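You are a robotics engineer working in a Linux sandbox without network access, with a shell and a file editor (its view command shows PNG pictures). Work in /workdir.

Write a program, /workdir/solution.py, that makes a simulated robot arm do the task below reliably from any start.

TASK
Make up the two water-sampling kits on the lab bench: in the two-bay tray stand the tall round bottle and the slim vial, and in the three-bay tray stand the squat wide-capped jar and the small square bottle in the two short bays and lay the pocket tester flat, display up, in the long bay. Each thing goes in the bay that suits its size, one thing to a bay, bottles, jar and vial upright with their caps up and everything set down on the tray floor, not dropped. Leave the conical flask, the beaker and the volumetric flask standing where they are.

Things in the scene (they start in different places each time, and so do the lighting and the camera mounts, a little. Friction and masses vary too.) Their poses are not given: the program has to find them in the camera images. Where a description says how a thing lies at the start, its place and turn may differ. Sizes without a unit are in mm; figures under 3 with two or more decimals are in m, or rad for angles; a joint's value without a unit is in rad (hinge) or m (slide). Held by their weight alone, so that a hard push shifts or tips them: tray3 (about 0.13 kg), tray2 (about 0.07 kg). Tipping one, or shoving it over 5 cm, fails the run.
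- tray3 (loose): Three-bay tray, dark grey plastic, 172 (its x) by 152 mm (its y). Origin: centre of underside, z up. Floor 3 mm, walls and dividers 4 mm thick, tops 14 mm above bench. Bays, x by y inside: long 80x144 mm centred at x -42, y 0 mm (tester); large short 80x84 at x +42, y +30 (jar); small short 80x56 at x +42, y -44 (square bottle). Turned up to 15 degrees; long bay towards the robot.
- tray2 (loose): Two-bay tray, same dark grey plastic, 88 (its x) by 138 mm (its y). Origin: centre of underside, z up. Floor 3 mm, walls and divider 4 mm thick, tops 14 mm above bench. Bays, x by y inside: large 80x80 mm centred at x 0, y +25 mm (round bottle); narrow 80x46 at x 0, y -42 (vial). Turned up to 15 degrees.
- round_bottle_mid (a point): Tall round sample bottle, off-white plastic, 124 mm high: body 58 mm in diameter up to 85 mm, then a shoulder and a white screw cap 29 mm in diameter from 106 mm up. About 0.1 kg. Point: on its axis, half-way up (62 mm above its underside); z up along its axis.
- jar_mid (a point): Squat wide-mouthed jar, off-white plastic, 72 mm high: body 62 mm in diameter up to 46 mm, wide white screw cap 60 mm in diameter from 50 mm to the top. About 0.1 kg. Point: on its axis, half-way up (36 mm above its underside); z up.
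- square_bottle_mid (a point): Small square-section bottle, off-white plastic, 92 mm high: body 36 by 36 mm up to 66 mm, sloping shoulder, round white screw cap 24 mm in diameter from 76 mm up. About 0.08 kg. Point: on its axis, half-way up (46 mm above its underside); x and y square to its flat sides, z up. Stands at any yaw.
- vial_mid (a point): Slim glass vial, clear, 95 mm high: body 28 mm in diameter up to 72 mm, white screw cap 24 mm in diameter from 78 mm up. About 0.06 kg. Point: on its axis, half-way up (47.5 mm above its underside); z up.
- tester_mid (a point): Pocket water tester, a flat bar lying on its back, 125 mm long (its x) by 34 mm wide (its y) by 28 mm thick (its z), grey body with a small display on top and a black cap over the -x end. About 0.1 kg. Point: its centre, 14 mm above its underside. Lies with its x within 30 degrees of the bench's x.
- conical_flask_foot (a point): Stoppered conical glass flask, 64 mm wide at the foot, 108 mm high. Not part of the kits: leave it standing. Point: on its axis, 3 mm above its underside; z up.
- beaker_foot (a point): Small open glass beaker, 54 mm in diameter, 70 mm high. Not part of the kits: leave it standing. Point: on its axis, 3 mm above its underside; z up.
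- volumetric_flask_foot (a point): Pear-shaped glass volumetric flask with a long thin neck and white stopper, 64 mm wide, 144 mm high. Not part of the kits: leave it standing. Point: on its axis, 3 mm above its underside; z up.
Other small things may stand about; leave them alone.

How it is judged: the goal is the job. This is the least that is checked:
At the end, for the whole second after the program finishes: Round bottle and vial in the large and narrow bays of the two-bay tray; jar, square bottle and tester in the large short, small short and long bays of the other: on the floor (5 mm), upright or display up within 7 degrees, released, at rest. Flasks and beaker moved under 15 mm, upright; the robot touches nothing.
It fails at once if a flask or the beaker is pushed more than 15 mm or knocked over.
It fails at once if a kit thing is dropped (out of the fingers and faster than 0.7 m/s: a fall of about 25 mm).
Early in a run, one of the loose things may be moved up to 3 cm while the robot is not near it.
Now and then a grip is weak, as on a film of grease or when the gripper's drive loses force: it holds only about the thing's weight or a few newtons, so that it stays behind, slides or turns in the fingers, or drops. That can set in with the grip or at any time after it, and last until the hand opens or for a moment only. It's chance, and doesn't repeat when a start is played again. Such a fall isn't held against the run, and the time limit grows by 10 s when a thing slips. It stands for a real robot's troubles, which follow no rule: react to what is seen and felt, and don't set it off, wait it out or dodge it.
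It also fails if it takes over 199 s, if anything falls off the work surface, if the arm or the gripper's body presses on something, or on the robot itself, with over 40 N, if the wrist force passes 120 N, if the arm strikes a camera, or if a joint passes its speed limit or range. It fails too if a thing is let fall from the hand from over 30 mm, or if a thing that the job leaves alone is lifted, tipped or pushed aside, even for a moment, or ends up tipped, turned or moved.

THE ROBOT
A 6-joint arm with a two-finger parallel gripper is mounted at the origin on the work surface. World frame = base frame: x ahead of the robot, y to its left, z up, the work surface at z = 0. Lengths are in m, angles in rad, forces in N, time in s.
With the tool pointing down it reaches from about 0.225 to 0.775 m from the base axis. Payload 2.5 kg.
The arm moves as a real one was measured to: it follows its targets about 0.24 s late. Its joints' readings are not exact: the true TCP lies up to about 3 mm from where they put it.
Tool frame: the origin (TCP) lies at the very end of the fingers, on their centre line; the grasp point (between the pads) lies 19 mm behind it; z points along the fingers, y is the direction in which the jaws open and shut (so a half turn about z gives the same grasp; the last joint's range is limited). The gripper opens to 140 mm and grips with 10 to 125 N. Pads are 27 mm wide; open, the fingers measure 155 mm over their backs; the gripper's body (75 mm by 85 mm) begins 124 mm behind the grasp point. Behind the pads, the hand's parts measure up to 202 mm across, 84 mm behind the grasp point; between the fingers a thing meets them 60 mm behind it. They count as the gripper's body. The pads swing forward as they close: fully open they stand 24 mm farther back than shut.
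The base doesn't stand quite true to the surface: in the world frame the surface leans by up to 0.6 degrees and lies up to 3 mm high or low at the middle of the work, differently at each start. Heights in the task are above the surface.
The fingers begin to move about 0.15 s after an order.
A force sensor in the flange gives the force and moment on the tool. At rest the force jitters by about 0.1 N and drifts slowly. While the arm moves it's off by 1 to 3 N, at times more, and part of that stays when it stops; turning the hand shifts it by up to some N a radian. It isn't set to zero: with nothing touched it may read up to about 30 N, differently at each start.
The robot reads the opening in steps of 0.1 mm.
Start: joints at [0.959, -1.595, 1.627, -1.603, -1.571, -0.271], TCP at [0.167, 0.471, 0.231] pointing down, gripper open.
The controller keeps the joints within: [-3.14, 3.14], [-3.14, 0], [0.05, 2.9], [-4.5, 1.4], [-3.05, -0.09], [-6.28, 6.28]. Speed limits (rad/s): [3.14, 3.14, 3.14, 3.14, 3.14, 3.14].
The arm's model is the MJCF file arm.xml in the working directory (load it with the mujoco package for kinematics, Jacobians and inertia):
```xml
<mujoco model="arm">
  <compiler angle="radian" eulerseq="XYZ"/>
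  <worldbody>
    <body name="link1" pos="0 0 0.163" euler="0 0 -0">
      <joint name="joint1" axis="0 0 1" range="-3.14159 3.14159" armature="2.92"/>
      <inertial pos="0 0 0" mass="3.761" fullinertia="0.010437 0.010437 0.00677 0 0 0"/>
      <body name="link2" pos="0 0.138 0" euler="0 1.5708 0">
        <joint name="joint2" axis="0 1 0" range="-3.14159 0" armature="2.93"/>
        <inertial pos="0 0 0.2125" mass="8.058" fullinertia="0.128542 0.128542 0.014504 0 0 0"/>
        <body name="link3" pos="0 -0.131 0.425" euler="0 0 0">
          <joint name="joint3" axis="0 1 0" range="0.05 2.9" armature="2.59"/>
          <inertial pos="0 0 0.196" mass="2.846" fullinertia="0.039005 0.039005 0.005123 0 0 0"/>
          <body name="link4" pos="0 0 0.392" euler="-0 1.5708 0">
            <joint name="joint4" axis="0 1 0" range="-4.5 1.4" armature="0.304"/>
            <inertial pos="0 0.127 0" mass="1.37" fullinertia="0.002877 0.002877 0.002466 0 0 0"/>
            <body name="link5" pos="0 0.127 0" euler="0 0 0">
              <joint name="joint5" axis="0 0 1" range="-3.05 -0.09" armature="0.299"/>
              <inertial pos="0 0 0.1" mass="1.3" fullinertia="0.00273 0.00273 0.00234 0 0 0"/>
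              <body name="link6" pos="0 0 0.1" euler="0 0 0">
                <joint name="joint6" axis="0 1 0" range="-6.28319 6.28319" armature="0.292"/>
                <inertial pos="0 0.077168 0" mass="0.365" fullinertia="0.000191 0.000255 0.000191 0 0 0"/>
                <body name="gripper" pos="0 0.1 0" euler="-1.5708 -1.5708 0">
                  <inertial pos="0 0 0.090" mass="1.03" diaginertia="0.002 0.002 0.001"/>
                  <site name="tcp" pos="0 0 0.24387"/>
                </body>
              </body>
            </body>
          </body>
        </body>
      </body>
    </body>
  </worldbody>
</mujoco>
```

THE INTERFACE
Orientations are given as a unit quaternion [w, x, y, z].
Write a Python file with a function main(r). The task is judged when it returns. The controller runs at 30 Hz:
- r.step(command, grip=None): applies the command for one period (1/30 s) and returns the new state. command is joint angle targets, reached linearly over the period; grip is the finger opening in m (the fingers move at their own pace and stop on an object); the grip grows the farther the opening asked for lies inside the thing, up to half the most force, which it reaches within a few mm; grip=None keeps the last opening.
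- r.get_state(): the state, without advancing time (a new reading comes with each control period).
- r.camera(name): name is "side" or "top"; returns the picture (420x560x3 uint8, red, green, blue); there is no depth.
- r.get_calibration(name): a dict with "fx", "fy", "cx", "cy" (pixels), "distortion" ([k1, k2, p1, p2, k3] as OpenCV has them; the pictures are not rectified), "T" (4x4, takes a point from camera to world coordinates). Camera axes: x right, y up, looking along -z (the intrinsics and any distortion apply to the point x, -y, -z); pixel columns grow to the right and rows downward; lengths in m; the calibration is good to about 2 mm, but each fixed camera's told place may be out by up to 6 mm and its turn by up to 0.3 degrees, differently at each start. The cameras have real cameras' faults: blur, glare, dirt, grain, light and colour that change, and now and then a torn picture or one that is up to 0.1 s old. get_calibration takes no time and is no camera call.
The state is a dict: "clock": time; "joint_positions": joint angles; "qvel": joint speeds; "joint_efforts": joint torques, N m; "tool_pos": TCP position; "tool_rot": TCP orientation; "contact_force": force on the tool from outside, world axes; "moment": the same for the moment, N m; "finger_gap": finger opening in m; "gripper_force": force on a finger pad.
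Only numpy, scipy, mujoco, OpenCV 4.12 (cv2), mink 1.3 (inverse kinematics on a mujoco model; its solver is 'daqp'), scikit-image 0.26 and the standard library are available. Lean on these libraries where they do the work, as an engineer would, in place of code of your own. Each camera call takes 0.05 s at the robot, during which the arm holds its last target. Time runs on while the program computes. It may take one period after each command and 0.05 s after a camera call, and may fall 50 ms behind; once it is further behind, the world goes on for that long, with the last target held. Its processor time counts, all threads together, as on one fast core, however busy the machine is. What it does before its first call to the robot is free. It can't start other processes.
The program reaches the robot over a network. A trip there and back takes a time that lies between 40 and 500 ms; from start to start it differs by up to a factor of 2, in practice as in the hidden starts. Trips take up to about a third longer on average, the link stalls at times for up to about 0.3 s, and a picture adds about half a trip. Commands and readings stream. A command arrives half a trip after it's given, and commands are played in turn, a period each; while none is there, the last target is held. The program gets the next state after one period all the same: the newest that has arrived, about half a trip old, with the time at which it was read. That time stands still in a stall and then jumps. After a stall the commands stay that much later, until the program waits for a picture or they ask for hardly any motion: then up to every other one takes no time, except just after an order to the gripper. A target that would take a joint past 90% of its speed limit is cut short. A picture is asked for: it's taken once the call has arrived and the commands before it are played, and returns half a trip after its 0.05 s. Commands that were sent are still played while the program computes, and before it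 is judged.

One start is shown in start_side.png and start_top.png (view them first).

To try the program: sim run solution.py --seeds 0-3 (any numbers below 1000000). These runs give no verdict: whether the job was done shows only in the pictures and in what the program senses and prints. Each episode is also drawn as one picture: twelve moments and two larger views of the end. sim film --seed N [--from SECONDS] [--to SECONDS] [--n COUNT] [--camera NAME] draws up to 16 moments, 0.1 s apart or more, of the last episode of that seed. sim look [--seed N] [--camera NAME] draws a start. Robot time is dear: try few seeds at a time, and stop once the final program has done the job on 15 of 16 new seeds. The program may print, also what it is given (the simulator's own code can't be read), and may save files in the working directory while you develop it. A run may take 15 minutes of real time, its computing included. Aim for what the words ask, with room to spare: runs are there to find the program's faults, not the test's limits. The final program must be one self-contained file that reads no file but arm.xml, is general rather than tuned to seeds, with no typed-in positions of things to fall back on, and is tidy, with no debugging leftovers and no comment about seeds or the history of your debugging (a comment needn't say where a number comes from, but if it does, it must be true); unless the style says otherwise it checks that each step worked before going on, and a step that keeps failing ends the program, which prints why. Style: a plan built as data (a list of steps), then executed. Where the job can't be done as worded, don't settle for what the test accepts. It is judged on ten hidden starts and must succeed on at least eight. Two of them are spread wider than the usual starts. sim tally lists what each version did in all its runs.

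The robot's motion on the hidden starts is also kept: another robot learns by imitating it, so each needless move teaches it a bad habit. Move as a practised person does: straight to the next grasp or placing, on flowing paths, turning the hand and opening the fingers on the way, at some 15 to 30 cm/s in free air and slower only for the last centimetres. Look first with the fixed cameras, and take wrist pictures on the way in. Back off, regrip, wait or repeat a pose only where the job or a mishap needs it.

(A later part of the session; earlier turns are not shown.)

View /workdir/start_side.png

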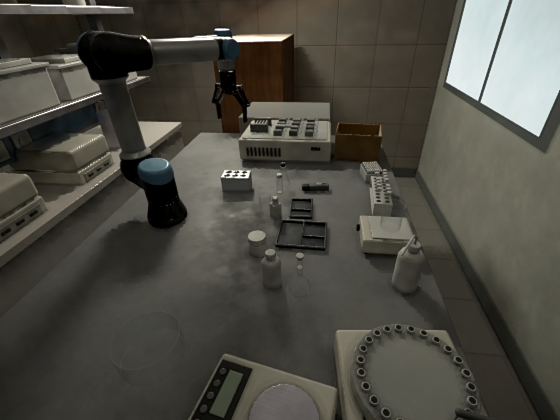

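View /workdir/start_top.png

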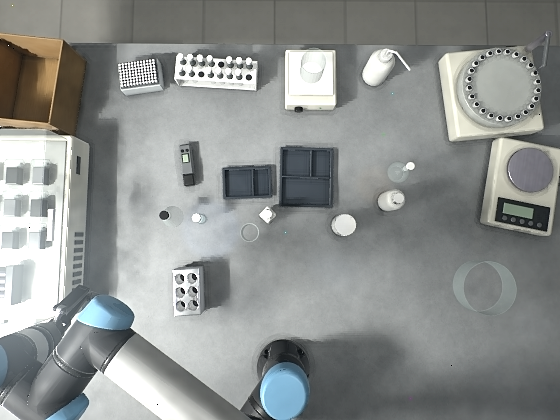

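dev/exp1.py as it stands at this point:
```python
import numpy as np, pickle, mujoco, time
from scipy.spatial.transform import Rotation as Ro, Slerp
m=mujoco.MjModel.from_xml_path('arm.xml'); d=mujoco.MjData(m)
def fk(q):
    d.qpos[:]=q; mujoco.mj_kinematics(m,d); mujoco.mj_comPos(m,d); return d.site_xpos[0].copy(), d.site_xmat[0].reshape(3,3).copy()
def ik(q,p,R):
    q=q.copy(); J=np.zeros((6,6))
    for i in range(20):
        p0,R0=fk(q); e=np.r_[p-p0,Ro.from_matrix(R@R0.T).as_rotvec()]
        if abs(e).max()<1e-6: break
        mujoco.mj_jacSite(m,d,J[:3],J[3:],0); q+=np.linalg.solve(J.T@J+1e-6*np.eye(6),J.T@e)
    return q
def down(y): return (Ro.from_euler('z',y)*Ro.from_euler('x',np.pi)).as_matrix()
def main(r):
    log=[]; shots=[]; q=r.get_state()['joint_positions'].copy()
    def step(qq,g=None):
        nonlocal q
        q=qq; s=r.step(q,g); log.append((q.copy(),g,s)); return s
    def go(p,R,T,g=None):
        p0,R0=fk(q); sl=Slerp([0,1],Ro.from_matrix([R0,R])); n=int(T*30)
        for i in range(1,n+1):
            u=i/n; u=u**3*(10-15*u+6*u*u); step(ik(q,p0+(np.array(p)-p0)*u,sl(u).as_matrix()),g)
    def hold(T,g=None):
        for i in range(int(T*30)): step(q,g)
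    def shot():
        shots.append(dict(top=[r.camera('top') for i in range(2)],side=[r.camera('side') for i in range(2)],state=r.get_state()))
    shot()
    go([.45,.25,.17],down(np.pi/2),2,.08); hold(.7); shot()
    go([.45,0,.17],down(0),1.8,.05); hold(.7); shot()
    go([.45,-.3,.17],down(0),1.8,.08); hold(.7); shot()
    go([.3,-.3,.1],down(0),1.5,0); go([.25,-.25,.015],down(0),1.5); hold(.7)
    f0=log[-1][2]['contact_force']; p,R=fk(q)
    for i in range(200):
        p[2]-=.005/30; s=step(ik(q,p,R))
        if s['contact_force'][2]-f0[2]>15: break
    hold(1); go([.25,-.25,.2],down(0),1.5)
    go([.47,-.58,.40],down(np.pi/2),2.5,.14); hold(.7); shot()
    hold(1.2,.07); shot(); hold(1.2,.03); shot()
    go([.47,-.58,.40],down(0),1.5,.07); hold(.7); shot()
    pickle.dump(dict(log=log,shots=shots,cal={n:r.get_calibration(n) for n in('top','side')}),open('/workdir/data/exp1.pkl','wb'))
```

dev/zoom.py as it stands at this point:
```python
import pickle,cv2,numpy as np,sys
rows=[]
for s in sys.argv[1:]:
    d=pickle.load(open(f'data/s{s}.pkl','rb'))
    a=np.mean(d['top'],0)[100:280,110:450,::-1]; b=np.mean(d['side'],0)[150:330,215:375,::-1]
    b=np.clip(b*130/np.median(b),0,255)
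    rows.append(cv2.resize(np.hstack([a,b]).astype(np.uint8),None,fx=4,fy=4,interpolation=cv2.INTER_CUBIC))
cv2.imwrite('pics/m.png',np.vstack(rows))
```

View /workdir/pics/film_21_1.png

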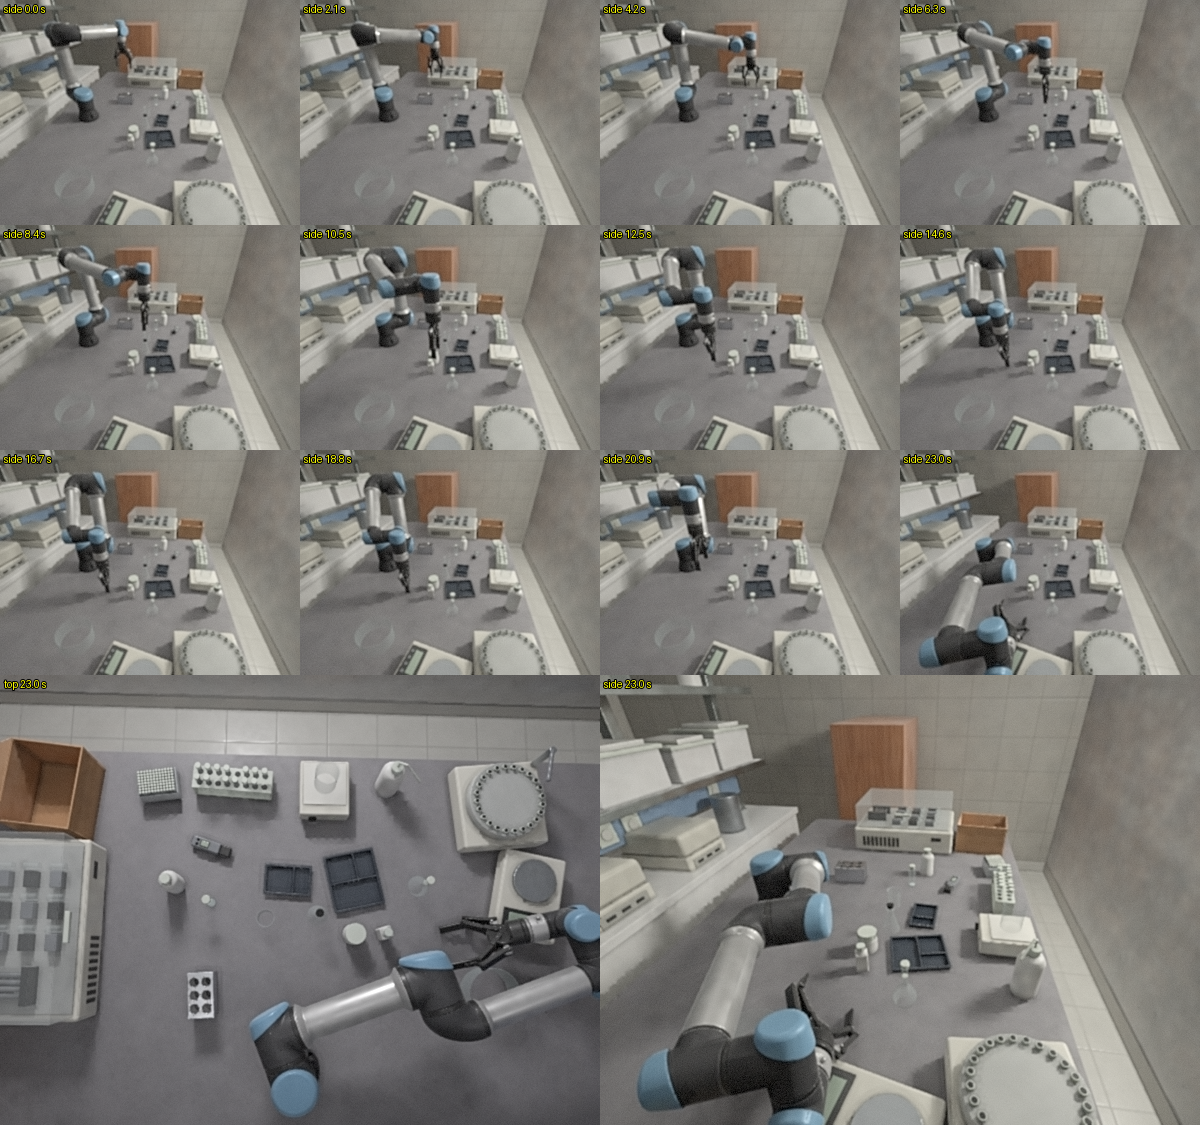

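```bash
cd /workdir; sed -i 's/\[.47,-.58,.40\]/[.42,-.46,.34]/; s/^    return q$/    assert abs(e).max()<1e-4\n    return q/' dev/exp1.py; python - <<'E'
import sys; sys.path.insert(0,'dev')
from exp1 import *
q=np.array([0.959, -1.595, 1.627, -1.603, -1.571, -0.271])
for p in ([.45,.25,.17],[.45,0,.17],[.45,-.3,.17],[.42,-.46,.34]): q=ik(q,np.array(p),down(np.pi/2)); print(q)
E
sim run dev/exp1.py --seeds 1;  python - <<'E'
import pickle,cv2,numpy as np
d=pickle.load(open('data/exp1.pkl','rb'))
S=d['shots']
cv2.imwrite('pics/m.png',np.vstack([np.hstack([np.mean(s[c],0)[...,::-1]*(1.5 if c=='side' else 1) for s in S[i:i+4]]) for i in (0,4) for c in('top','side')]))
try:
    import matplotlib; print('mpl')
except Exception as e: print(e)
E
```

View /workdir/pics/m.png

```text
[ 0.24376048 -1.5423829   1.73218758 -1.76060479 -1.57079544 -1.32703217]
[-0.30236373 -1.7030364   1.88365401 -1.75141778 -1.57079742 -1.87315638]
[-0.83837578 -1.47959865  1.66526089 -1.75646345 -1.57079906 -2.40916844]
[-1.04763976 -1.24905832  0.94415184 -1.26589536 -1.57079951 -2.61843241]
seed 1: ran (32.74 s)
  peaks (forces smoothed over 0.04 s; joint_speed as a share of its limit): {'wrist_N': 84.71, 'joint_speed': 0.58}
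seed 1 drawn, picture: /workdir/pics/film_22_1.png
1 run
No module named 'matplotlib'
[ WARN:0@0.364] global loadsave.cpp:1063 imwrite_ Unsupported depth image for selected encoder is fallbacked to CV_8U.
```

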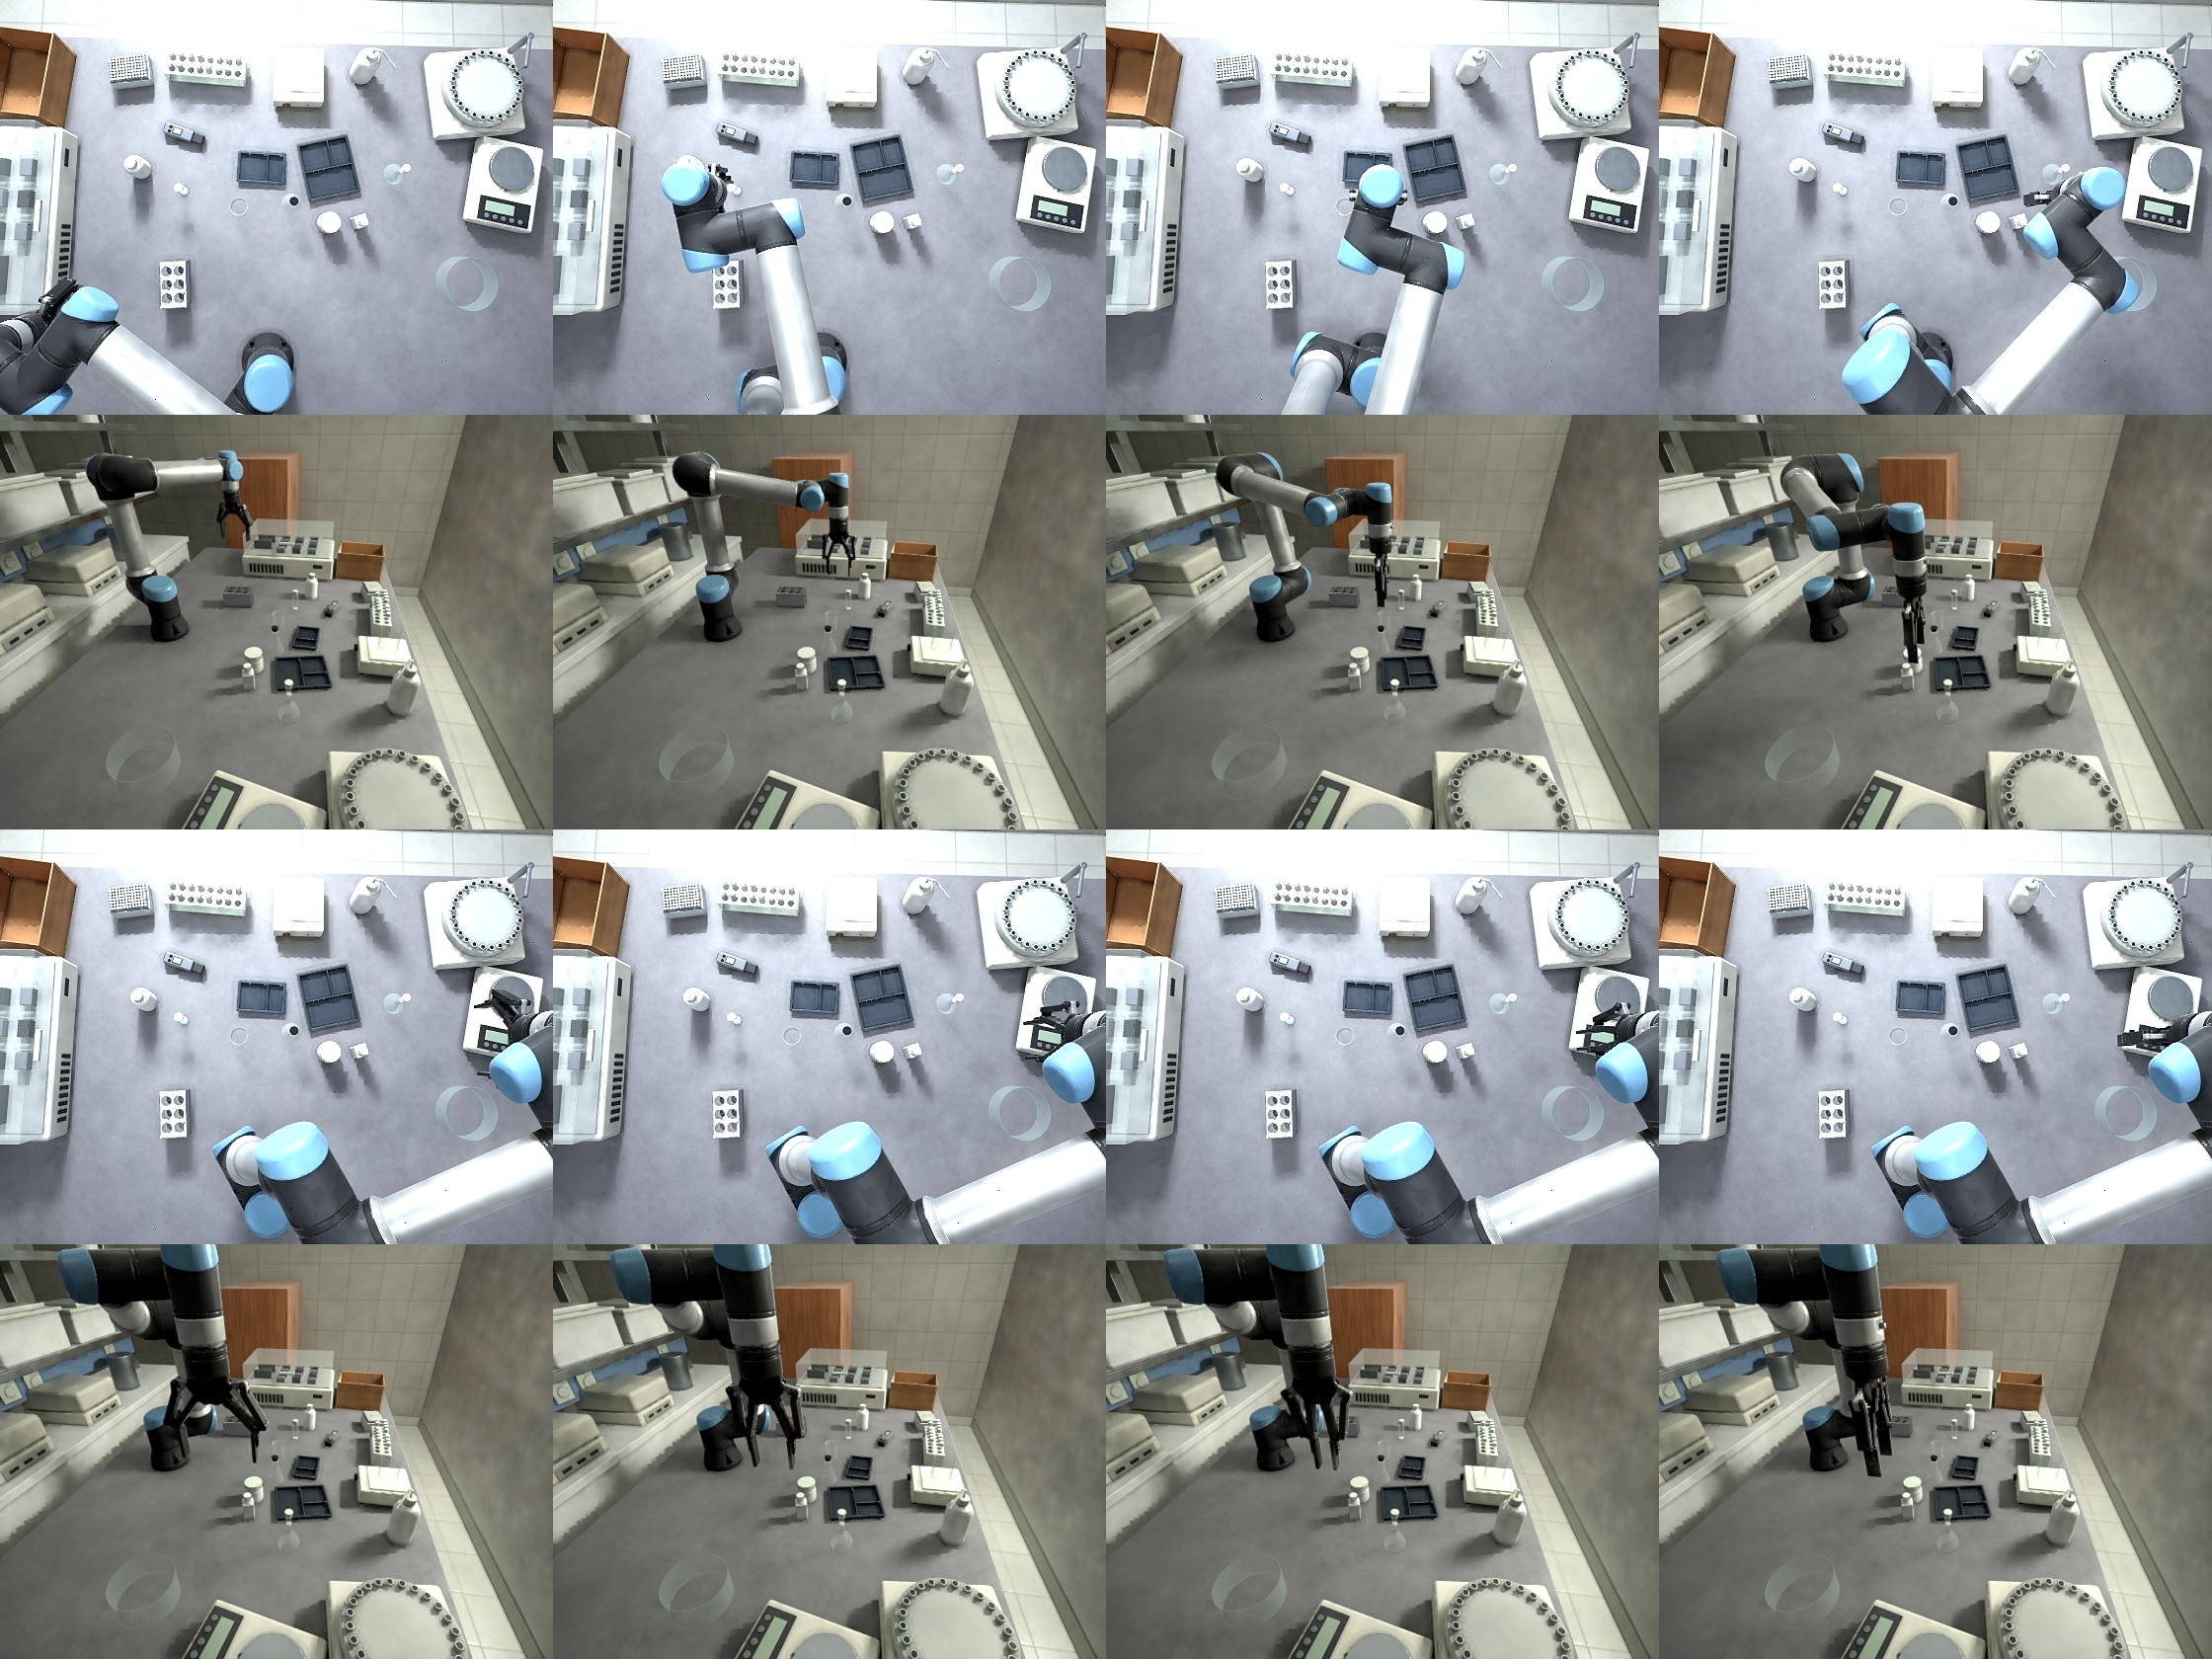

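```bash
cd /workdir; python - <<'E'
import sys,pickle; sys.path.insert(0,'dev')
from exp1 import *
np.set_printoptions(precision=2,suppress=True,linewidth=200)
D=pickle.load(open('data/exp1.pkl','rb')); L=D['log']
f0=L[0][2]['contact_force']
print([s['state']['clock'] for s in D['shots']])
for i,(q,g,s) in enumerate(L):
    if (i<90 and i%3==0) or (i>=90 and i<340 and i%8==0) or 340<=i<500 and i%2==0 or (i>600 and i%4==0):
        print(i,'%.3f'%s['clock'],fk(q)[0]*1e3,s['tool_pos']*1e3,g,'%.1f'%(s['finger_gap']*1e3),s['contact_force']-f0,s['moment'])
E
```

```text
[0.8, 4.35, 7.7083, 11.0667, 24.225, 26.275, 28.3417, 31.3917]
0 0.825 [167.13 471.25 231.19] [167.11 471.25 231.2 ] 0.08 140.0 [0. 0. 0.] [-0.07  0.03 -0.07]
3 0.933 [167.87 470.67 231.02] [167.11 471.26 231.2 ] 0.08 140.0 [-0.1   0.37  0.01] [-0.07  0.02 -0.08]
6 1.033 [170.86 468.33 230.38] [167.13 471.24 231.19] 0.08 140.0 [-0.02  0.03  0.09] [-0.07  0.02 -0.08]
9 1.133 [177.16 463.41 229.02] [167.32 471.09 231.16] 0.08 124.0 [-0.16  0.31 -0.36] [-0.05  0.03 -0.08]
12 1.233 [187.35 455.44 226.81] [168.46 470.21 230.92] 0.08 98.9 [-0.59  0.88  0.06] [-0.02  0.06 -0.07]
15 1.333 [201.59 444.3  223.73] [171.44 467.93 230.3 ] 0.08 80.3 [0.03 0.79 0.94] [-0.02  0.07 -0.08]
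18 1.433 [219.68 430.15 219.82] [177.21 463.46 229.  ] 0.08 80.0 [ 1.09  2.22 -1.  ] [-0.01  0.1  -0.06]
21 1.533 [241.12 413.38 215.18] [186.49 456.37 227.05] 0.08 80.0 [-1.07  1.96  0.52] [-0.01  0.1  -0.07]
24 1.633 [265.17 394.57 209.98] [199.53 446.49 224.31] 0.08 80.0 [-1.47  2.26 -0.75] [-0.02  0.1  -0.07]
27 1.733 [290.93 374.42 204.41] [216.28 433.81 220.78] 0.08 80.0 [-0.8   1.94 -0.48] [-0.02  0.09 -0.06]
30 1.833 [317.39 353.72 198.68] [236.32 418.56 216.48] 0.08 80.0 [-0.3   1.75  2.46] [-0.03  0.08 -0.06]
33 1.933 [343.5  333.3  193.04] [259.07 401.29 211.61] 0.08 80.0 [ 1.77  2.1  -0.49] [-0.03  0.05 -0.06]
36 2.033 [368.23 313.96 187.69] [283.63 382.49 206.33] 0.08 80.0 [-0.03  2.1   0.02] [-0.07  0.03 -0.06]
39 2.133 [390.63 296.44 182.84] [309.08 362.85 200.82] 0.08 80.0 [-1.74  3.51 -0.54] [-0.06  0.02 -0.05]
42 2.233 [409.9  281.36 178.67] [334.49 343.09 195.33] 0.08 80.0 [ 3.4   1.79 -0.95] [-0.08 -0.   -0.06]
45 2.333 [425.47 269.19 175.31] [358.79 323.94 190.06] 0.08 80.0 [0.98 0.93 0.64] [-0.1  -0.03 -0.05]
48 2.433 [437.01 260.16 172.81] [381.15 306.15 185.18] 0.08 80.0 [-0.08 -0.54 -0.09] [-0.11 -0.04 -0.05]
51 2.533 [444.56 254.25 171.18] [400.78 290.4  180.89] 0.08 80.0 [0.38 2.46 0.28] [-0.12 -0.06 -0.06]
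54 2.633 [448.56 251.13 170.31] [417.07 277.12 177.28] 0.08 80.0 [1.36 1.37 0.78] [-0.12 -0.06 -0.05]
57 2.733 [449.9  250.08 170.02] [429.75 266.76 174.52] 0.08 80.0 [0.63 0.65 0.57] [-0.13 -0.06 -0.03]
60 2.833 [450. 250. 170.] [438.68 259.37 172.46] None 80.0 [1.34 1.27 0.25] [-0.12 -0.06 -0.04]
63 2.933 [450. 250. 170.] [444.3  254.72 171.26] None 80.0 [0.34 1.27 0.62] [-0.11 -0.05 -0.04]
66 3.033 [450. 250. 170.] [447.34 252.2  170.58] None 80.0 [1.51 1.57 0.21] [-0.09 -0.02 -0.06]
69 3.133 [450. 250. 170.] [448.77 250.98 170.23] None 80.0 [0.37 1.73 0.58] [-0.08 -0.01 -0.05]
72 3.233 [450. 250. 170.] [449.46 250.44 170.11] None 80.0 [ 1.15  1.83 -0.19] [-0.08  0.   -0.04]
75 3.333 [450. 250. 170.] [449.77 250.18 170.03] None 80.0 [ 0.65  1.73 -0.08] [-0.08  0.   -0.05]
78 3.433 [450. 250. 170.] [449.9  250.09 170.03] None 80.0 [0.51 1.8  0.22] [-0.07  0.   -0.04]
81 4.383 [450.   249.98 170.  ] [450.   250.01 170.01] 0.05 80.0 [ 0.9   2.04 -0.04] [-0.06  0.01 -0.05]
84 4.483 [450.   249.09 170.  ] [450.01 250.01 170.02] 0.05 80.0 [0.66 2.01 0.1 ] [-0.07  0.01 -0.04]
87 4.583 [450.   245.56 170.  ] [450.01 249.99 170.02] 0.05 80.0 [0.75 2.06 0.21] [-0.07  0.01 -0.04]
96 4.883 [450.   210.45 170.  ] [450.02 244.91 169.99] 0.05 50.0 [1.11 1.65 0.19] [-0.01  0.01 -0.05]
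104 5.150 [450.   150.83 170.  ] [450.26 218.47 170.04] 0.05 50.0 [0.68 1.09 0.68] [ 0.01  0.01 -0.05]
112 5.417 [450.    82.58 170.  ] [450.89 165.91 170.15] 0.05 50.0 [-0.49  0.08 -2.  ] [-0.03  0.03 -0.08]
120 5.683 [450.    28.38 170.  ] [451.25 100.59 170.14] 0.05 50.0 [-1.74  0.4  -1.41] [-0.08  0.06 -0.1 ]
128 5.950 [450.     2.88 170.  ] [450.92  43.42 170.04] 0.05 50.0 [-4.93  0.04 -1.03] [-0.1   0.07 -0.1 ]
136 6.217 [450.  -0. 170.] [450.31  10.63 169.99] None 50.0 [-4.34  1.08  1.29] [-0.09  0.07 -0.11]
144 6.475 [450.  -0. 170.] [450.05   1.51 170.  ] None 50.0 [-3.62  0.51 -0.4 ] [-0.04  0.07 -0.1 ]
152 6.750 [450.  -0. 170.] [450.02   0.16 170.01] None 50.0 [-3.84  0.95  0.13] [-0.01  0.07 -0.11]
160 7.875 [450.    -2.06 170.  ] [450.     0.01 170.  ] 0.08 50.0 [-3.72  0.87  0.04] [-0.02  0.07 -0.11]
168 8.142 [450.  -28.2 170. ] [450.04  -1.91 170.03] 0.08 79.9 [-3.86  1.42  0.63] [ 0.04  0.07 -0.11]
176 8.400 [450.   -89.53 170.  ] [450.21 -20.83 170.04] 0.08 80.0 [-3.6   1.38  0.52] [ 0.07  0.08 -0.1 ]
184 8.675 [ 450.   -170.76  170.  ] [450.98 -73.78 170.06] 0.08 80.0 [-4.97  0.83 -1.52] [ 0.06  0.08 -0.12]
192 8.942 [ 450.   -245.03  170.  ] [ 451.74 -148.89  170.22] 0.08 80.0 [-5.68  0.99 -1.49] [-0.    0.08 -0.12]
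200 9.208 [ 450.   -289.35  170.  ] [ 451.51 -224.2   170.27] 0.08 80.0 [-3.9   0.31  1.58] [-0.08  0.07 -0.11]
208 9.475 [ 450.   -299.98  170.  ] [ 450.62 -276.23  170.11] 0.08 80.0 [-4.7  -0.16 -0.36] [-0.11  0.07 -0.11]
216 9.742 [ 450. -300.  170.] [ 450.09 -296.22  169.98] None 80.0 [-4.03  0.37  0.92] [-0.05  0.07 -0.11]
224 10.008 [ 450. -300.  170.] [ 450.02 -299.53  169.98] None 80.0 [-4.65  0.51 -0.32] [-0.01  0.07 -0.12]
232 11.133 [ 449.88 -300.    169.94] [ 450.02 -300.01  170.02] 0 80.0 [-4.41  0.51  0.27] [-0.    0.07 -0.11]
240 11.400 [ 438.54 -300.    164.65] [ 449.75 -300.    169.89] 0 63.9 [-3.89  0.41 -0.13] [-0.01  0.04 -0.12]
248 11.667 [ 402.38 -300.    147.78] [ 441.18 -300.07  165.9 ] 0 0.6 [-4.22 -0.94 -0.04] [-0.01 -0.   -0.13]
256 11.933 [ 353.48 -300.    124.96] [ 411.41 -300.45  152.18] 0 0.0 [-2.87 -0.35  1.55] [-0.01  0.01 -0.11]
264 12.200 [ 314.66 -300.    106.84] [ 366.2  -300.83  131.28] 0 0.0 [-4.12  1.09  1.26] [-0.01  0.07 -0.12]
272 12.467 [ 300.4  -300.    100.19] [ 325.34 -300.6   112.15] 0 0.0 [-4.6   0.8   0.96] [-0.01  0.13 -0.12]
280 12.733 [ 299.42 -299.42   99.02] [ 304.87 -300.16  102.39] None 0.0 [-4.54 -0.28  0.97] [ 0.    0.11 -0.12]
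288 13.000 [ 292.57 -292.57   87.36] [ 300.05 -299.52   99.41] None 0.0 [-3.67 -0.81  0.85] [-0.04  0.05 -0.12]
296 13.267 [ 278.12 -278.12   62.8 ] [ 294.32 -294.36   90.24] None 0.0 [-2.89  0.93  0.71] [-0.04  0.04 -0.11]
304 13.533 [ 262.19 -262.19   35.73] [ 281.84 -282.06   69.08] None 0.0 [-4.34  0.02  0.01] [-0.02  0.05 -0.13]
312 13.792 [ 252.11 -252.11   18.59] [ 266.95 -267.19   43.74] None 0.0 [-3.47 -0.3  -0.06] [-0.    0.08 -0.12]
320 14.067 [ 250. -250.   15.] [ 255.01 -255.14   23.52] None 0.0 [-4.49 -0.37  0.57] [ 0.01  0.09 -0.12]
328 14.333 [ 250. -250.   15.] [ 250.76 -250.78   16.3 ] None 0.0 [-4.5  -0.28  0.4 ] [ 0.    0.08 -0.12]
336 14.600 [ 250. -250.   15.] [ 250.09 -250.09   15.15] None 0.0 [-4.23  0.22  0.09] [-0.    0.07 -0.12]
340 14.733 [ 250. -250.   15.] [ 250.02 -250.02   15.05] None 0.0 [-4.44  0.38  0.19] [-0.02  0.06 -0.13]
342 14.800 [ 250.   -250.     14.83] [ 250.01 -250.02   15.03] None 0.0 [-4.4   0.3   0.09] [-0.    0.07 -0.11]
344 14.858 [ 250.  -250.    14.5] [ 250.01 -249.99   15.02] None 0.0 [-4.16  0.16  0.2 ] [-0.02  0.06 -0.12]
346 14.933 [ 250.   -250.     14.17] [ 249.99 -249.99   15.  ] None 0.0 [-4.43  0.35  0.32] [-0.01  0.06 -0.12]
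348 15.000 [ 250.   -250.     13.83] [ 250.   -250.     14.96] None 0.0 [-4.13  0.01  0.24] [-0.02  0.06 -0.11]
350 15.067 [ 250.  -250.    13.5] [ 250.01 -250.03   14.87] None 0.0 [-4.28  0.21  0.41] [-0.01  0.08 -0.12]
352 15.133 [ 250.   -250.     13.17] [ 250.   -250.01   14.67] None 0.0 [-4.3  -0.13  0.51] [-0.02  0.07 -0.12]
354 15.200 [ 250.   -250.     12.83] [ 250.01 -250.02   14.41] None 0.0 [-4.22 -0.25  0.04] [-0.02  0.07 -0.13]
356 15.267 [ 250.  -250.    12.5] [ 250.01 -249.99   14.13] None 0.0 [-4.51  0.38  0.22] [-0.01  0.06 -0.12]
358 15.333 [ 250.   -250.     12.17] [ 249.99 -250.01   13.83] None 0.0 [-4.33 -0.06 -0.1 ] [-0.02  0.07 -0.12]
360 15.400 [ 250.   -250.     11.83] [ 250.03 -250.03   13.54] None 0.0 [-3.93  0.09  0.25] [-0.02  0.07 -0.13]
362 15.467 [ 250.  -250.    11.5] [ 250.01 -250.     13.18] None 0.0 [-4.13 -0.22  0.3 ] [-0.01  0.06 -0.12]
364 15.533 [ 250.   -250.     11.17] [ 250.01 -250.     12.87] None 0.0 [-4.25  0.1   0.09] [-0.02  0.07 -0.12]
366 15.600 [ 250.   -250.     10.83] [ 250.01 -250.01   12.53] None 0.0 [-4.4  -0.28  0.05] [-0.01  0.07 -0.12]
368 15.667 [ 250.  -250.    10.5] [ 250.   -250.     12.19] None 0.0 [-4.56 -0.08 -0.09] [-0.01  0.07 -0.13]
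370 15.733 [ 250.   -250.     10.17] [ 250.01 -250.     11.88] None 0.0 [-4.35  0.33 -0.09] [-0.01  0.07 -0.13]
372 15.800 [ 250.   -250.      9.83] [ 250.01 -249.99   11.54] None 0.0 [-4.35  0.11 -0.2 ] [-0.01  0.07 -0.13]
374 15.867 [ 250.  -250.     9.5] [ 250.01 -249.99   11.19] None 0.0 [-4.75 -0.19  0.12] [-0.01  0.07 -0.13]
376 15.933 [ 250.   -250.      9.17] [ 249.99 -249.99   10.85] None 0.0 [-4.8   0.28  0.31] [-0.01  0.07 -0.12]
378 16.000 [ 250.   -250.      8.83] [ 250.02 -250.01   10.53] None 0.0 [-4.73 -0.24  0.24] [-0.02  0.07 -0.13]
380 16.067 [ 250.  -250.     8.5] [ 250.   -250.     10.19] None 0.0 [-5.07 -0.06  0.17] [-0.01  0.07 -0.13]
382 16.133 [ 250.   -250.      8.17] [ 249.99 -249.99    9.85] None 0.0 [-5.06 -0.09  0.29] [-0.02  0.06 -0.13]
384 16.200 [ 250.   -250.      7.83] [ 250.   -250.      9.53] None 0.0 [-5.15  0.01  0.45] [-0.02  0.06 -0.13]
386 16.267 [ 250.  -250.     7.5] [ 249.99 -250.01    9.2 ] None 0.0 [-4.87  0.38  0.49] [-0.    0.06 -0.13]
388 16.333 [ 250.   -250.      7.17] [ 249.99 -249.99    8.87] None 0.0 [-4.53  0.16  0.66] [-0.    0.06 -0.13]
390 16.400 [ 250.   -250.      6.83] [ 250.02 -249.99    8.53] None 0.0 [-4.52 -0.13  0.45] [-0.01  0.06 -0.13]
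392 16.467 [ 250.  -250.     6.5] [ 249.99 -250.03    8.21] None 0.0 [-4.57  0.04  0.37] [-0.02  0.06 -0.12]
394 16.533 [ 250.   -250.      6.17] [ 250.   -250.01    7.87] None 0.0 [-4.69  0.34  0.37] [-0.02  0.06 -0.13]
396 16.592 [ 250.   -250.      5.83] [ 250.   -249.98    7.56] None 0.0 [-4.64  0.18  0.54] [-0.01  0.06 -0.11]
398 16.667 [ 250.  -250.     5.5] [ 250.  -250.     7.2] None 0.0 [-4.69  0.06  0.64] [-0.01  0.06 -0.12]
400 16.733 [ 250.   -250.      5.17] [ 249.99 -250.01    6.86] None 0.0 [-4.62  0.21  0.86] [-0.02  0.06 -0.13]
402 16.800 [ 250.   -250.      4.83] [ 250.   -249.98    6.52] None 0.0 [-4.71  0.04  0.6 ] [-0.02  0.06 -0.13]
404 16.867 [ 250.  -250.     4.5] [ 250.   -250.01    6.2 ] None 0.0 [-4.39  0.18  0.51] [-0.01  0.06 -0.12]
406 16.933 [ 250.   -250.      4.17] [ 250.   -249.99    5.86] None 0.0 [-4.42  0.21  0.64] [-0.02  0.06 -0.13]
408 17.000 [ 250.   -250.      3.83] [ 250.01 -250.      5.54] None 0.0 [-4.67  0.2   0.88] [-0.02  0.06 -0.12]
410 17.067 [ 250.  -250.     3.5] [ 250.   -249.99    5.19] None 0.0 [-4.85  0.04  0.37] [-0.02  0.06 -0.12]
412 17.133 [ 250.   -250.      3.17] [ 250.   -249.98    4.86] None 0.0 [-4.85  0.31  0.77] [-0.01  0.06 -0.12]
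414 17.200 [ 250.   -250.      2.83] [ 250.   -250.01    4.54] None 0.0 [-4.49  0.42  0.44] [-0.01  0.07 -0.12]
416 17.267 [ 250.  -250.     2.5] [ 250.01 -250.      4.21] None 0.0 [-4.53  0.16  0.44] [-0.01  0.06 -0.11]
418 17.333 [ 250.   -250.      2.17] [ 249.99 -250.      3.86] None 0.0 [-4.77  0.2   0.16] [-0.02  0.06 -0.11]
420 17.400 [ 250.   -250.      1.83] [ 250.   -250.02    3.54] None 0.0 [-4.35  0.06  0.44] [-0.02  0.07 -0.12]
422 17.467 [ 250.  -250.     1.5] [ 250.03 -250.      3.2 ] None 0.0 [-4.21  0.34  0.56] [-0.01  0.06 -0.12]
424 17.533 [ 250.   -250.      1.17] [ 250.03 -250.      2.87] None 0.0 [-4.06  0.31  0.42] [-0.    0.06 -0.12]
426 17.600 [ 250.   -250.      0.83] [ 249.99 -250.02    2.55] None 0.0 [-4.37  0.62  2.48] [ 0.07  0.12 -0.12]
428 17.667 [ 250.  -250.     0.5] [ 250.02 -250.13    2.41] None -0.0 [-7.28  6.52 17.88] [ 2.09  1.17 -0.17]
430 17.733 [ 250.  -250.     0.5] [ 250.03 -250.19    2.3 ] None 0.0 [-9.56 11.93 31.05] [ 3.9   2.1  -0.17]
432 17.800 [ 250.  -250.     0.5] [ 250.07 -250.27    2.26] None 0.0 [-12.52  17.33  44.27] [ 5.74  3.05 -0.17]
434 17.867 [ 250.  -250.     0.5] [ 250.05 -250.31    2.17] None 0.0 [-14.49  22.44  57.  ] [ 7.49  3.95 -0.17]
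436 17.933 [ 250.  -250.     0.5] [ 250.08 -250.38    2.15] None 0.0 [-16.59  26.25  65.39] [ 8.69  4.58 -0.16]
438 18.000 [ 250.  -250.     0.5] [ 250.1  -250.41    2.12] None 0.0 [-17.69  28.18  70.75] [ 9.44  4.98 -0.16]
440 18.067 [ 250.  -250.     0.5] [ 250.09 -250.43    2.1 ] None 0.0 [-18.48  29.55  73.81] [ 9.89  5.23 -0.15]
442 18.133 [ 250.  -250.     0.5] [ 250.12 -250.45    2.11] None 0.0 [-19.    30.29  75.6 ] [10.17  5.38 -0.17]
444 18.200 [ 250.  -250.     0.5] [ 250.11 -250.46    2.11] None 0.0 [-19.08  30.65  76.68] [10.33  5.46 -0.17]
446 18.267 [ 250.  -250.     0.5] [ 250.1  -250.44    2.09] None 0.0 [-19.19  30.82  77.14] [10.42  5.52 -0.17]
448 18.333 [ 250.  -250.     0.5] [ 250.12 -250.45    2.09] None 0.0 [-19.29  30.93  77.44] [10.47  5.54 -0.17]
450 18.400 [ 250.  -250.     0.5] [ 250.12 -250.45    2.1 ] None 0.0 [-19.16  31.08  77.66] [10.51  5.56 -0.17]
452 18.467 [ 250.  -250.     0.5] [ 250.11 -250.43    2.08] None 0.0 [-19.46  31.02  78.23] [10.52  5.57 -0.17]
454 18.533 [ 250.  -250.     0.5] [ 250.12 -250.45    2.1 ] None 0.0 [-19.36  31.24  78.22] [10.53  5.57 -0.17]
456 18.592 [ 250.  -250.     0.5] [ 250.12 -250.46    2.1 ] None 0.0 [-19.52  31.25  78.07] [10.54  5.58 -0.17]
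458 18.667 [ 250.  -250.     0.5] [ 250.11 -250.46    2.09] None 0.0 [-19.53  31.08  77.9 ] [10.54  5.57 -0.16]
460 18.733 [ 250.   -250.      0.66] [ 250.08 -250.42    2.05] None 0.0 [-19.3   30.96  78.07] [10.55  5.58 -0.17]
462 18.800 [ 250.   -250.      1.72] [ 250.11 -250.46    2.1 ] None 0.0 [-19.5   31.06  78.01] [10.55  5.58 -0.18]
464 18.867 [ 250.   -250.      4.33] [ 250.11 -250.44    2.08] None 0.0 [-19.29  30.97  78.02] [10.53  5.57 -0.17]
466 18.933 [ 250.   -250.      8.93] [ 250.09 -250.44    2.11] None 0.0 [-18.76  29.51  74.03] [10.01  5.3  -0.18]
468 18.992 [ 250.   -250.     15.74] [ 250.08 -250.35    2.19] None 0.0 [-15.61  23.74  57.29] [ 7.98  4.27 -0.18]
470 19.067 [ 250.   -250.     24.81] [ 250.04 -250.09    2.52] None 0.0 [-6.41  3.87  5.97] [ 1.29  0.78 -0.15]
472 19.125 [ 250.   -250.     36.03] [ 250.03 -249.98    3.62] None 0.0 [-4.79 -0.57 -1.03] [-0.01  0.06 -0.12]
474 19.200 [ 250.   -250.     49.15] [ 249.96 -249.91    7.09] None 0.0 [-4.65 -0.15 -0.63] [-0.01  0.07 -0.12]
476 19.267 [ 250.   -250.     63.83] [ 249.98 -249.97   12.16] None 0.0 [-3.5  -0.33 -1.68] [-0.    0.08 -0.11]
478 19.333 [ 250.   -250.     79.64] [ 250.02 -250.06   19.1 ] None 0.0 [-4.32 -0.39 -0.83] [ 0.    0.08 -0.12]
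480 19.400 [ 250.  -250.    96.1] [ 250.11 -250.27   28.07] None 0.0 [-3.48 -1.23 -1.33] [-0.    0.08 -0.12]
482 19.467 [ 250.   -250.    112.68] [ 250.19 -250.51   38.88] None 0.0 [-4.85 -0.32 -0.99] [-0.01  0.08 -0.13]
484 19.533 [ 250.   -250.    128.88] [ 250.34 -250.79   51.38] None 0.0 [-4.07 -1.08 -1.39] [-0.01  0.08 -0.14]
486 19.592 [ 250.   -250.    144.18] [ 250.43 -251.     63.43] None 0.0 [-4.82 -0.49 -0.9 ] [-0.01  0.08 -0.12]
488 19.667 [ 250.   -250.    158.13] [ 250.56 -251.3    80.14] None 0.0 [-6.47 -0.54 -0.23] [-0.    0.08 -0.11]
490 19.733 [ 250.   -250.    170.34] [ 250.61 -251.47   95.64] None 0.0 [-4.71 -0.74 -0.34] [-0.02  0.08 -0.12]
492 19.800 [ 250.  -250.   180.5] [ 250.67 -251.55  111.25] None 0.0 [-2.32 -1.3  -0.33] [-0.    0.08 -0.12]
494 19.867 [ 250.   -250.    188.44] [ 250.67 -251.6   126.57] None 0.0 [-3.82 -0.24 -0.4 ] [-0.    0.08 -0.12]
496 19.933 [ 250.   -250.    194.13] [ 250.64 -251.5   141.01] None 0.0 [-4.61 -0.46 -0.63] [-0.    0.08 -0.12]
498 20.000 [ 250.  -250.   197.7] [ 250.59 -251.37  154.27] None 0.0 [-4.67  0.11  0.03] [-0.    0.09 -0.12]
604 24.392 [ 420. -460.  340.] [ 420.   -460.01  339.98] 0.07 140.0 [0.7  2.06 0.23] [-0.06  0.01 -0.05]
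608 24.525 [ 420. -460.  340.] [ 420.02 -460.    340.02] 0.07 132.1 [ 1.09  2.08 -0.35] [-0.07  0.01 -0.04]
612 24.658 [ 420. -460.  340.] [ 420.   -460.02  340.02] 0.07 98.9 [ 0.98  1.89 -0.25] [-0.07  0.01 -0.05]
616 24.792 [ 420. -460.  340.] [ 420.01 -459.99  339.99] 0.07 70.4 [0.96 2.11 0.17] [-0.05  0.01 -0.05]
620 24.925 [ 420. -460.  340.] [ 419.99 -460.01  340.  ] 0.07 70.0 [0.7  2.16 0.01] [-0.06  0.01 -0.05]
624 25.050 [ 420. -460.  340.] [ 420.   -459.99  340.02] 0.07 70.0 [0.83 2.   0.12] [-0.06  0.   -0.04]
628 25.192 [ 420. -460.  340.] [ 419.99 -460.    340.  ] 0.07 70.0 [1.14 1.82 0.1 ] [-0.06  0.01 -0.05]
632 25.325 [ 420. -460.  340.] [ 419.99 -460.02  340.  ] 0.07 70.0 [1.29 1.92 0.11] [-0.06  0.01 -0.05]
636 26.317 [ 420. -460.  340.] [ 419.99 -460.01  340.  ] 0.03 70.0 [1.03 1.98 0.27] [-0.06  0.   -0.06]
640 26.450 [ 420. -460.  340.] [ 420.01 -460.    340.02] 0.03 70.0 [0.8  1.96 0.25] [-0.06  0.01 -0.05]
644 26.583 [ 420. -460.  340.] [ 420.   -460.    340.02] 0.03 62.1 [1.05 2.09 0.17] [-0.07  0.   -0.05]
648 26.717 [ 420. -460.  340.] [ 420.   -459.99  340.  ] 0.03 31.0 [ 1.    2.2  -0.02] [-0.05  0.02 -0.05]
652 26.842 [ 420. -460.  340.] [ 420.01 -459.99  340.  ] 0.03 30.0 [0.81 2.1  0.19] [-0.06  0.01 -0.05]
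656 26.983 [ 420. -460.  340.] [ 420.   -460.01  339.99] 0.03 30.0 [0.93 2.07 0.36] [-0.06  0.02 -0.05]
660 27.117 [ 420. -460.  340.] [ 419.98 -460.02  340.  ] 0.03 30.0 [1.12 2.21 0.31] [-0.06  0.02 -0.06]
664 27.250 [ 420. -460.  340.] [ 420.   -460.    339.99] 0.03 30.0 [0.83 2.06 0.39] [-0.06  0.01 -0.06]
668 27.383 [ 420. -460.  340.] [ 419.98 -460.01  340.02] 0.03 30.0 [1.11 2.04 0.24] [-0.06  0.01 -0.06]
672 28.375 [ 420. -460.  340.] [ 420.02 -460.    340.02] 0.07 30.0 [ 1.05  2.03 -0.03] [-0.06  0.02 -0.05]
676 28.508 [ 420. -460.  340.] [ 419.98 -460.02  340.  ] 0.07 30.0 [0.98 1.85 0.27] [-0.05  0.01 -0.04]
680 28.642 [ 420. -460.  340.] [ 420.01 -459.99  340.02] 0.07 37.8 [1.15 1.52 0.14] [-0.05  0.01 -0.05]
684 28.775 [ 420. -460.  340.] [ 420.   -459.99  340.01] 0.07 69.1 [1.17 1.44 0.31] [-0.07  0.01 -0.06]
688 28.908 [ 420. -460.  340.] [ 420.01 -459.99  339.99] 0.07 70.0 [ 0.86  1.14 -0.11] [-0.07 -0.   -0.06]
692 29.042 [ 420. -460.  340.] [ 420.01 -459.99  340.02] 0.07 70.0 [ 1.29  1.31 -0.7 ] [-0.06  0.02 -0.06]
696 29.175 [ 420. -460.  340.] [ 420.   -459.99  340.01] 0.07 70.0 [-0.99  0.59  0.02] [-0.06  0.04 -0.08]
700 29.308 [ 420. -460.  340.] [ 420.   -459.99  340.  ] 0.07 70.0 [-1.73 -0.66  0.09] [-0.06  0.04 -0.08]
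704 29.442 [ 420. -460.  340.] [ 420.02 -459.99  340.02] 0.07 70.0 [-1.97  0.68 -0.31] [-0.05  0.06 -0.1 ]
708 29.575 [ 420. -460.  340.] [ 420.   -459.99  340.01] 0.07 70.0 [-1.5  -0.19 -0.91] [-0.03  0.06 -0.11]
712 29.708 [ 420. -460.  340.] [ 420.   -460.    340.01] 0.07 70.0 [-2.04 -0.04  0.2 ] [-0.03  0.06 -0.13]
716 29.842 [ 420. -460.  340.] [ 420.01 -460.    340.  ] 0.07 70.0 [-3.22 -0.09  0.15] [-0.01  0.07 -0.11]
720 29.975 [ 420. -460.  340.] [ 420.   -459.99  340.03] None 70.0 [-4.29  0.87 -0.22] [-0.01  0.07 -0.12]
724 30.108 [ 420. -460.  340.] [ 419.99 -459.99  340.  ] None 70.0 [-4.98  0.3   0.36] [-0.01  0.07 -0.13]
728 30.242 [ 420. -460.  340.] [ 420.02 -459.99  340.  ] None 70.0 [-4.43  1.23 -0.34] [-0.01  0.08 -0.11]
732 30.375 [ 420. -460.  340.] [ 420.01 -460.    340.  ] None 70.0 [-4.28  1.01 -0.02] [-0.01  0.06 -0.11]
736 30.508 [ 420. -460.  340.] [ 420.01 -460.01  340.02] None 70.0 [-4.16  0.98 -0.35] [-0.    0.07 -0.1 ]
```

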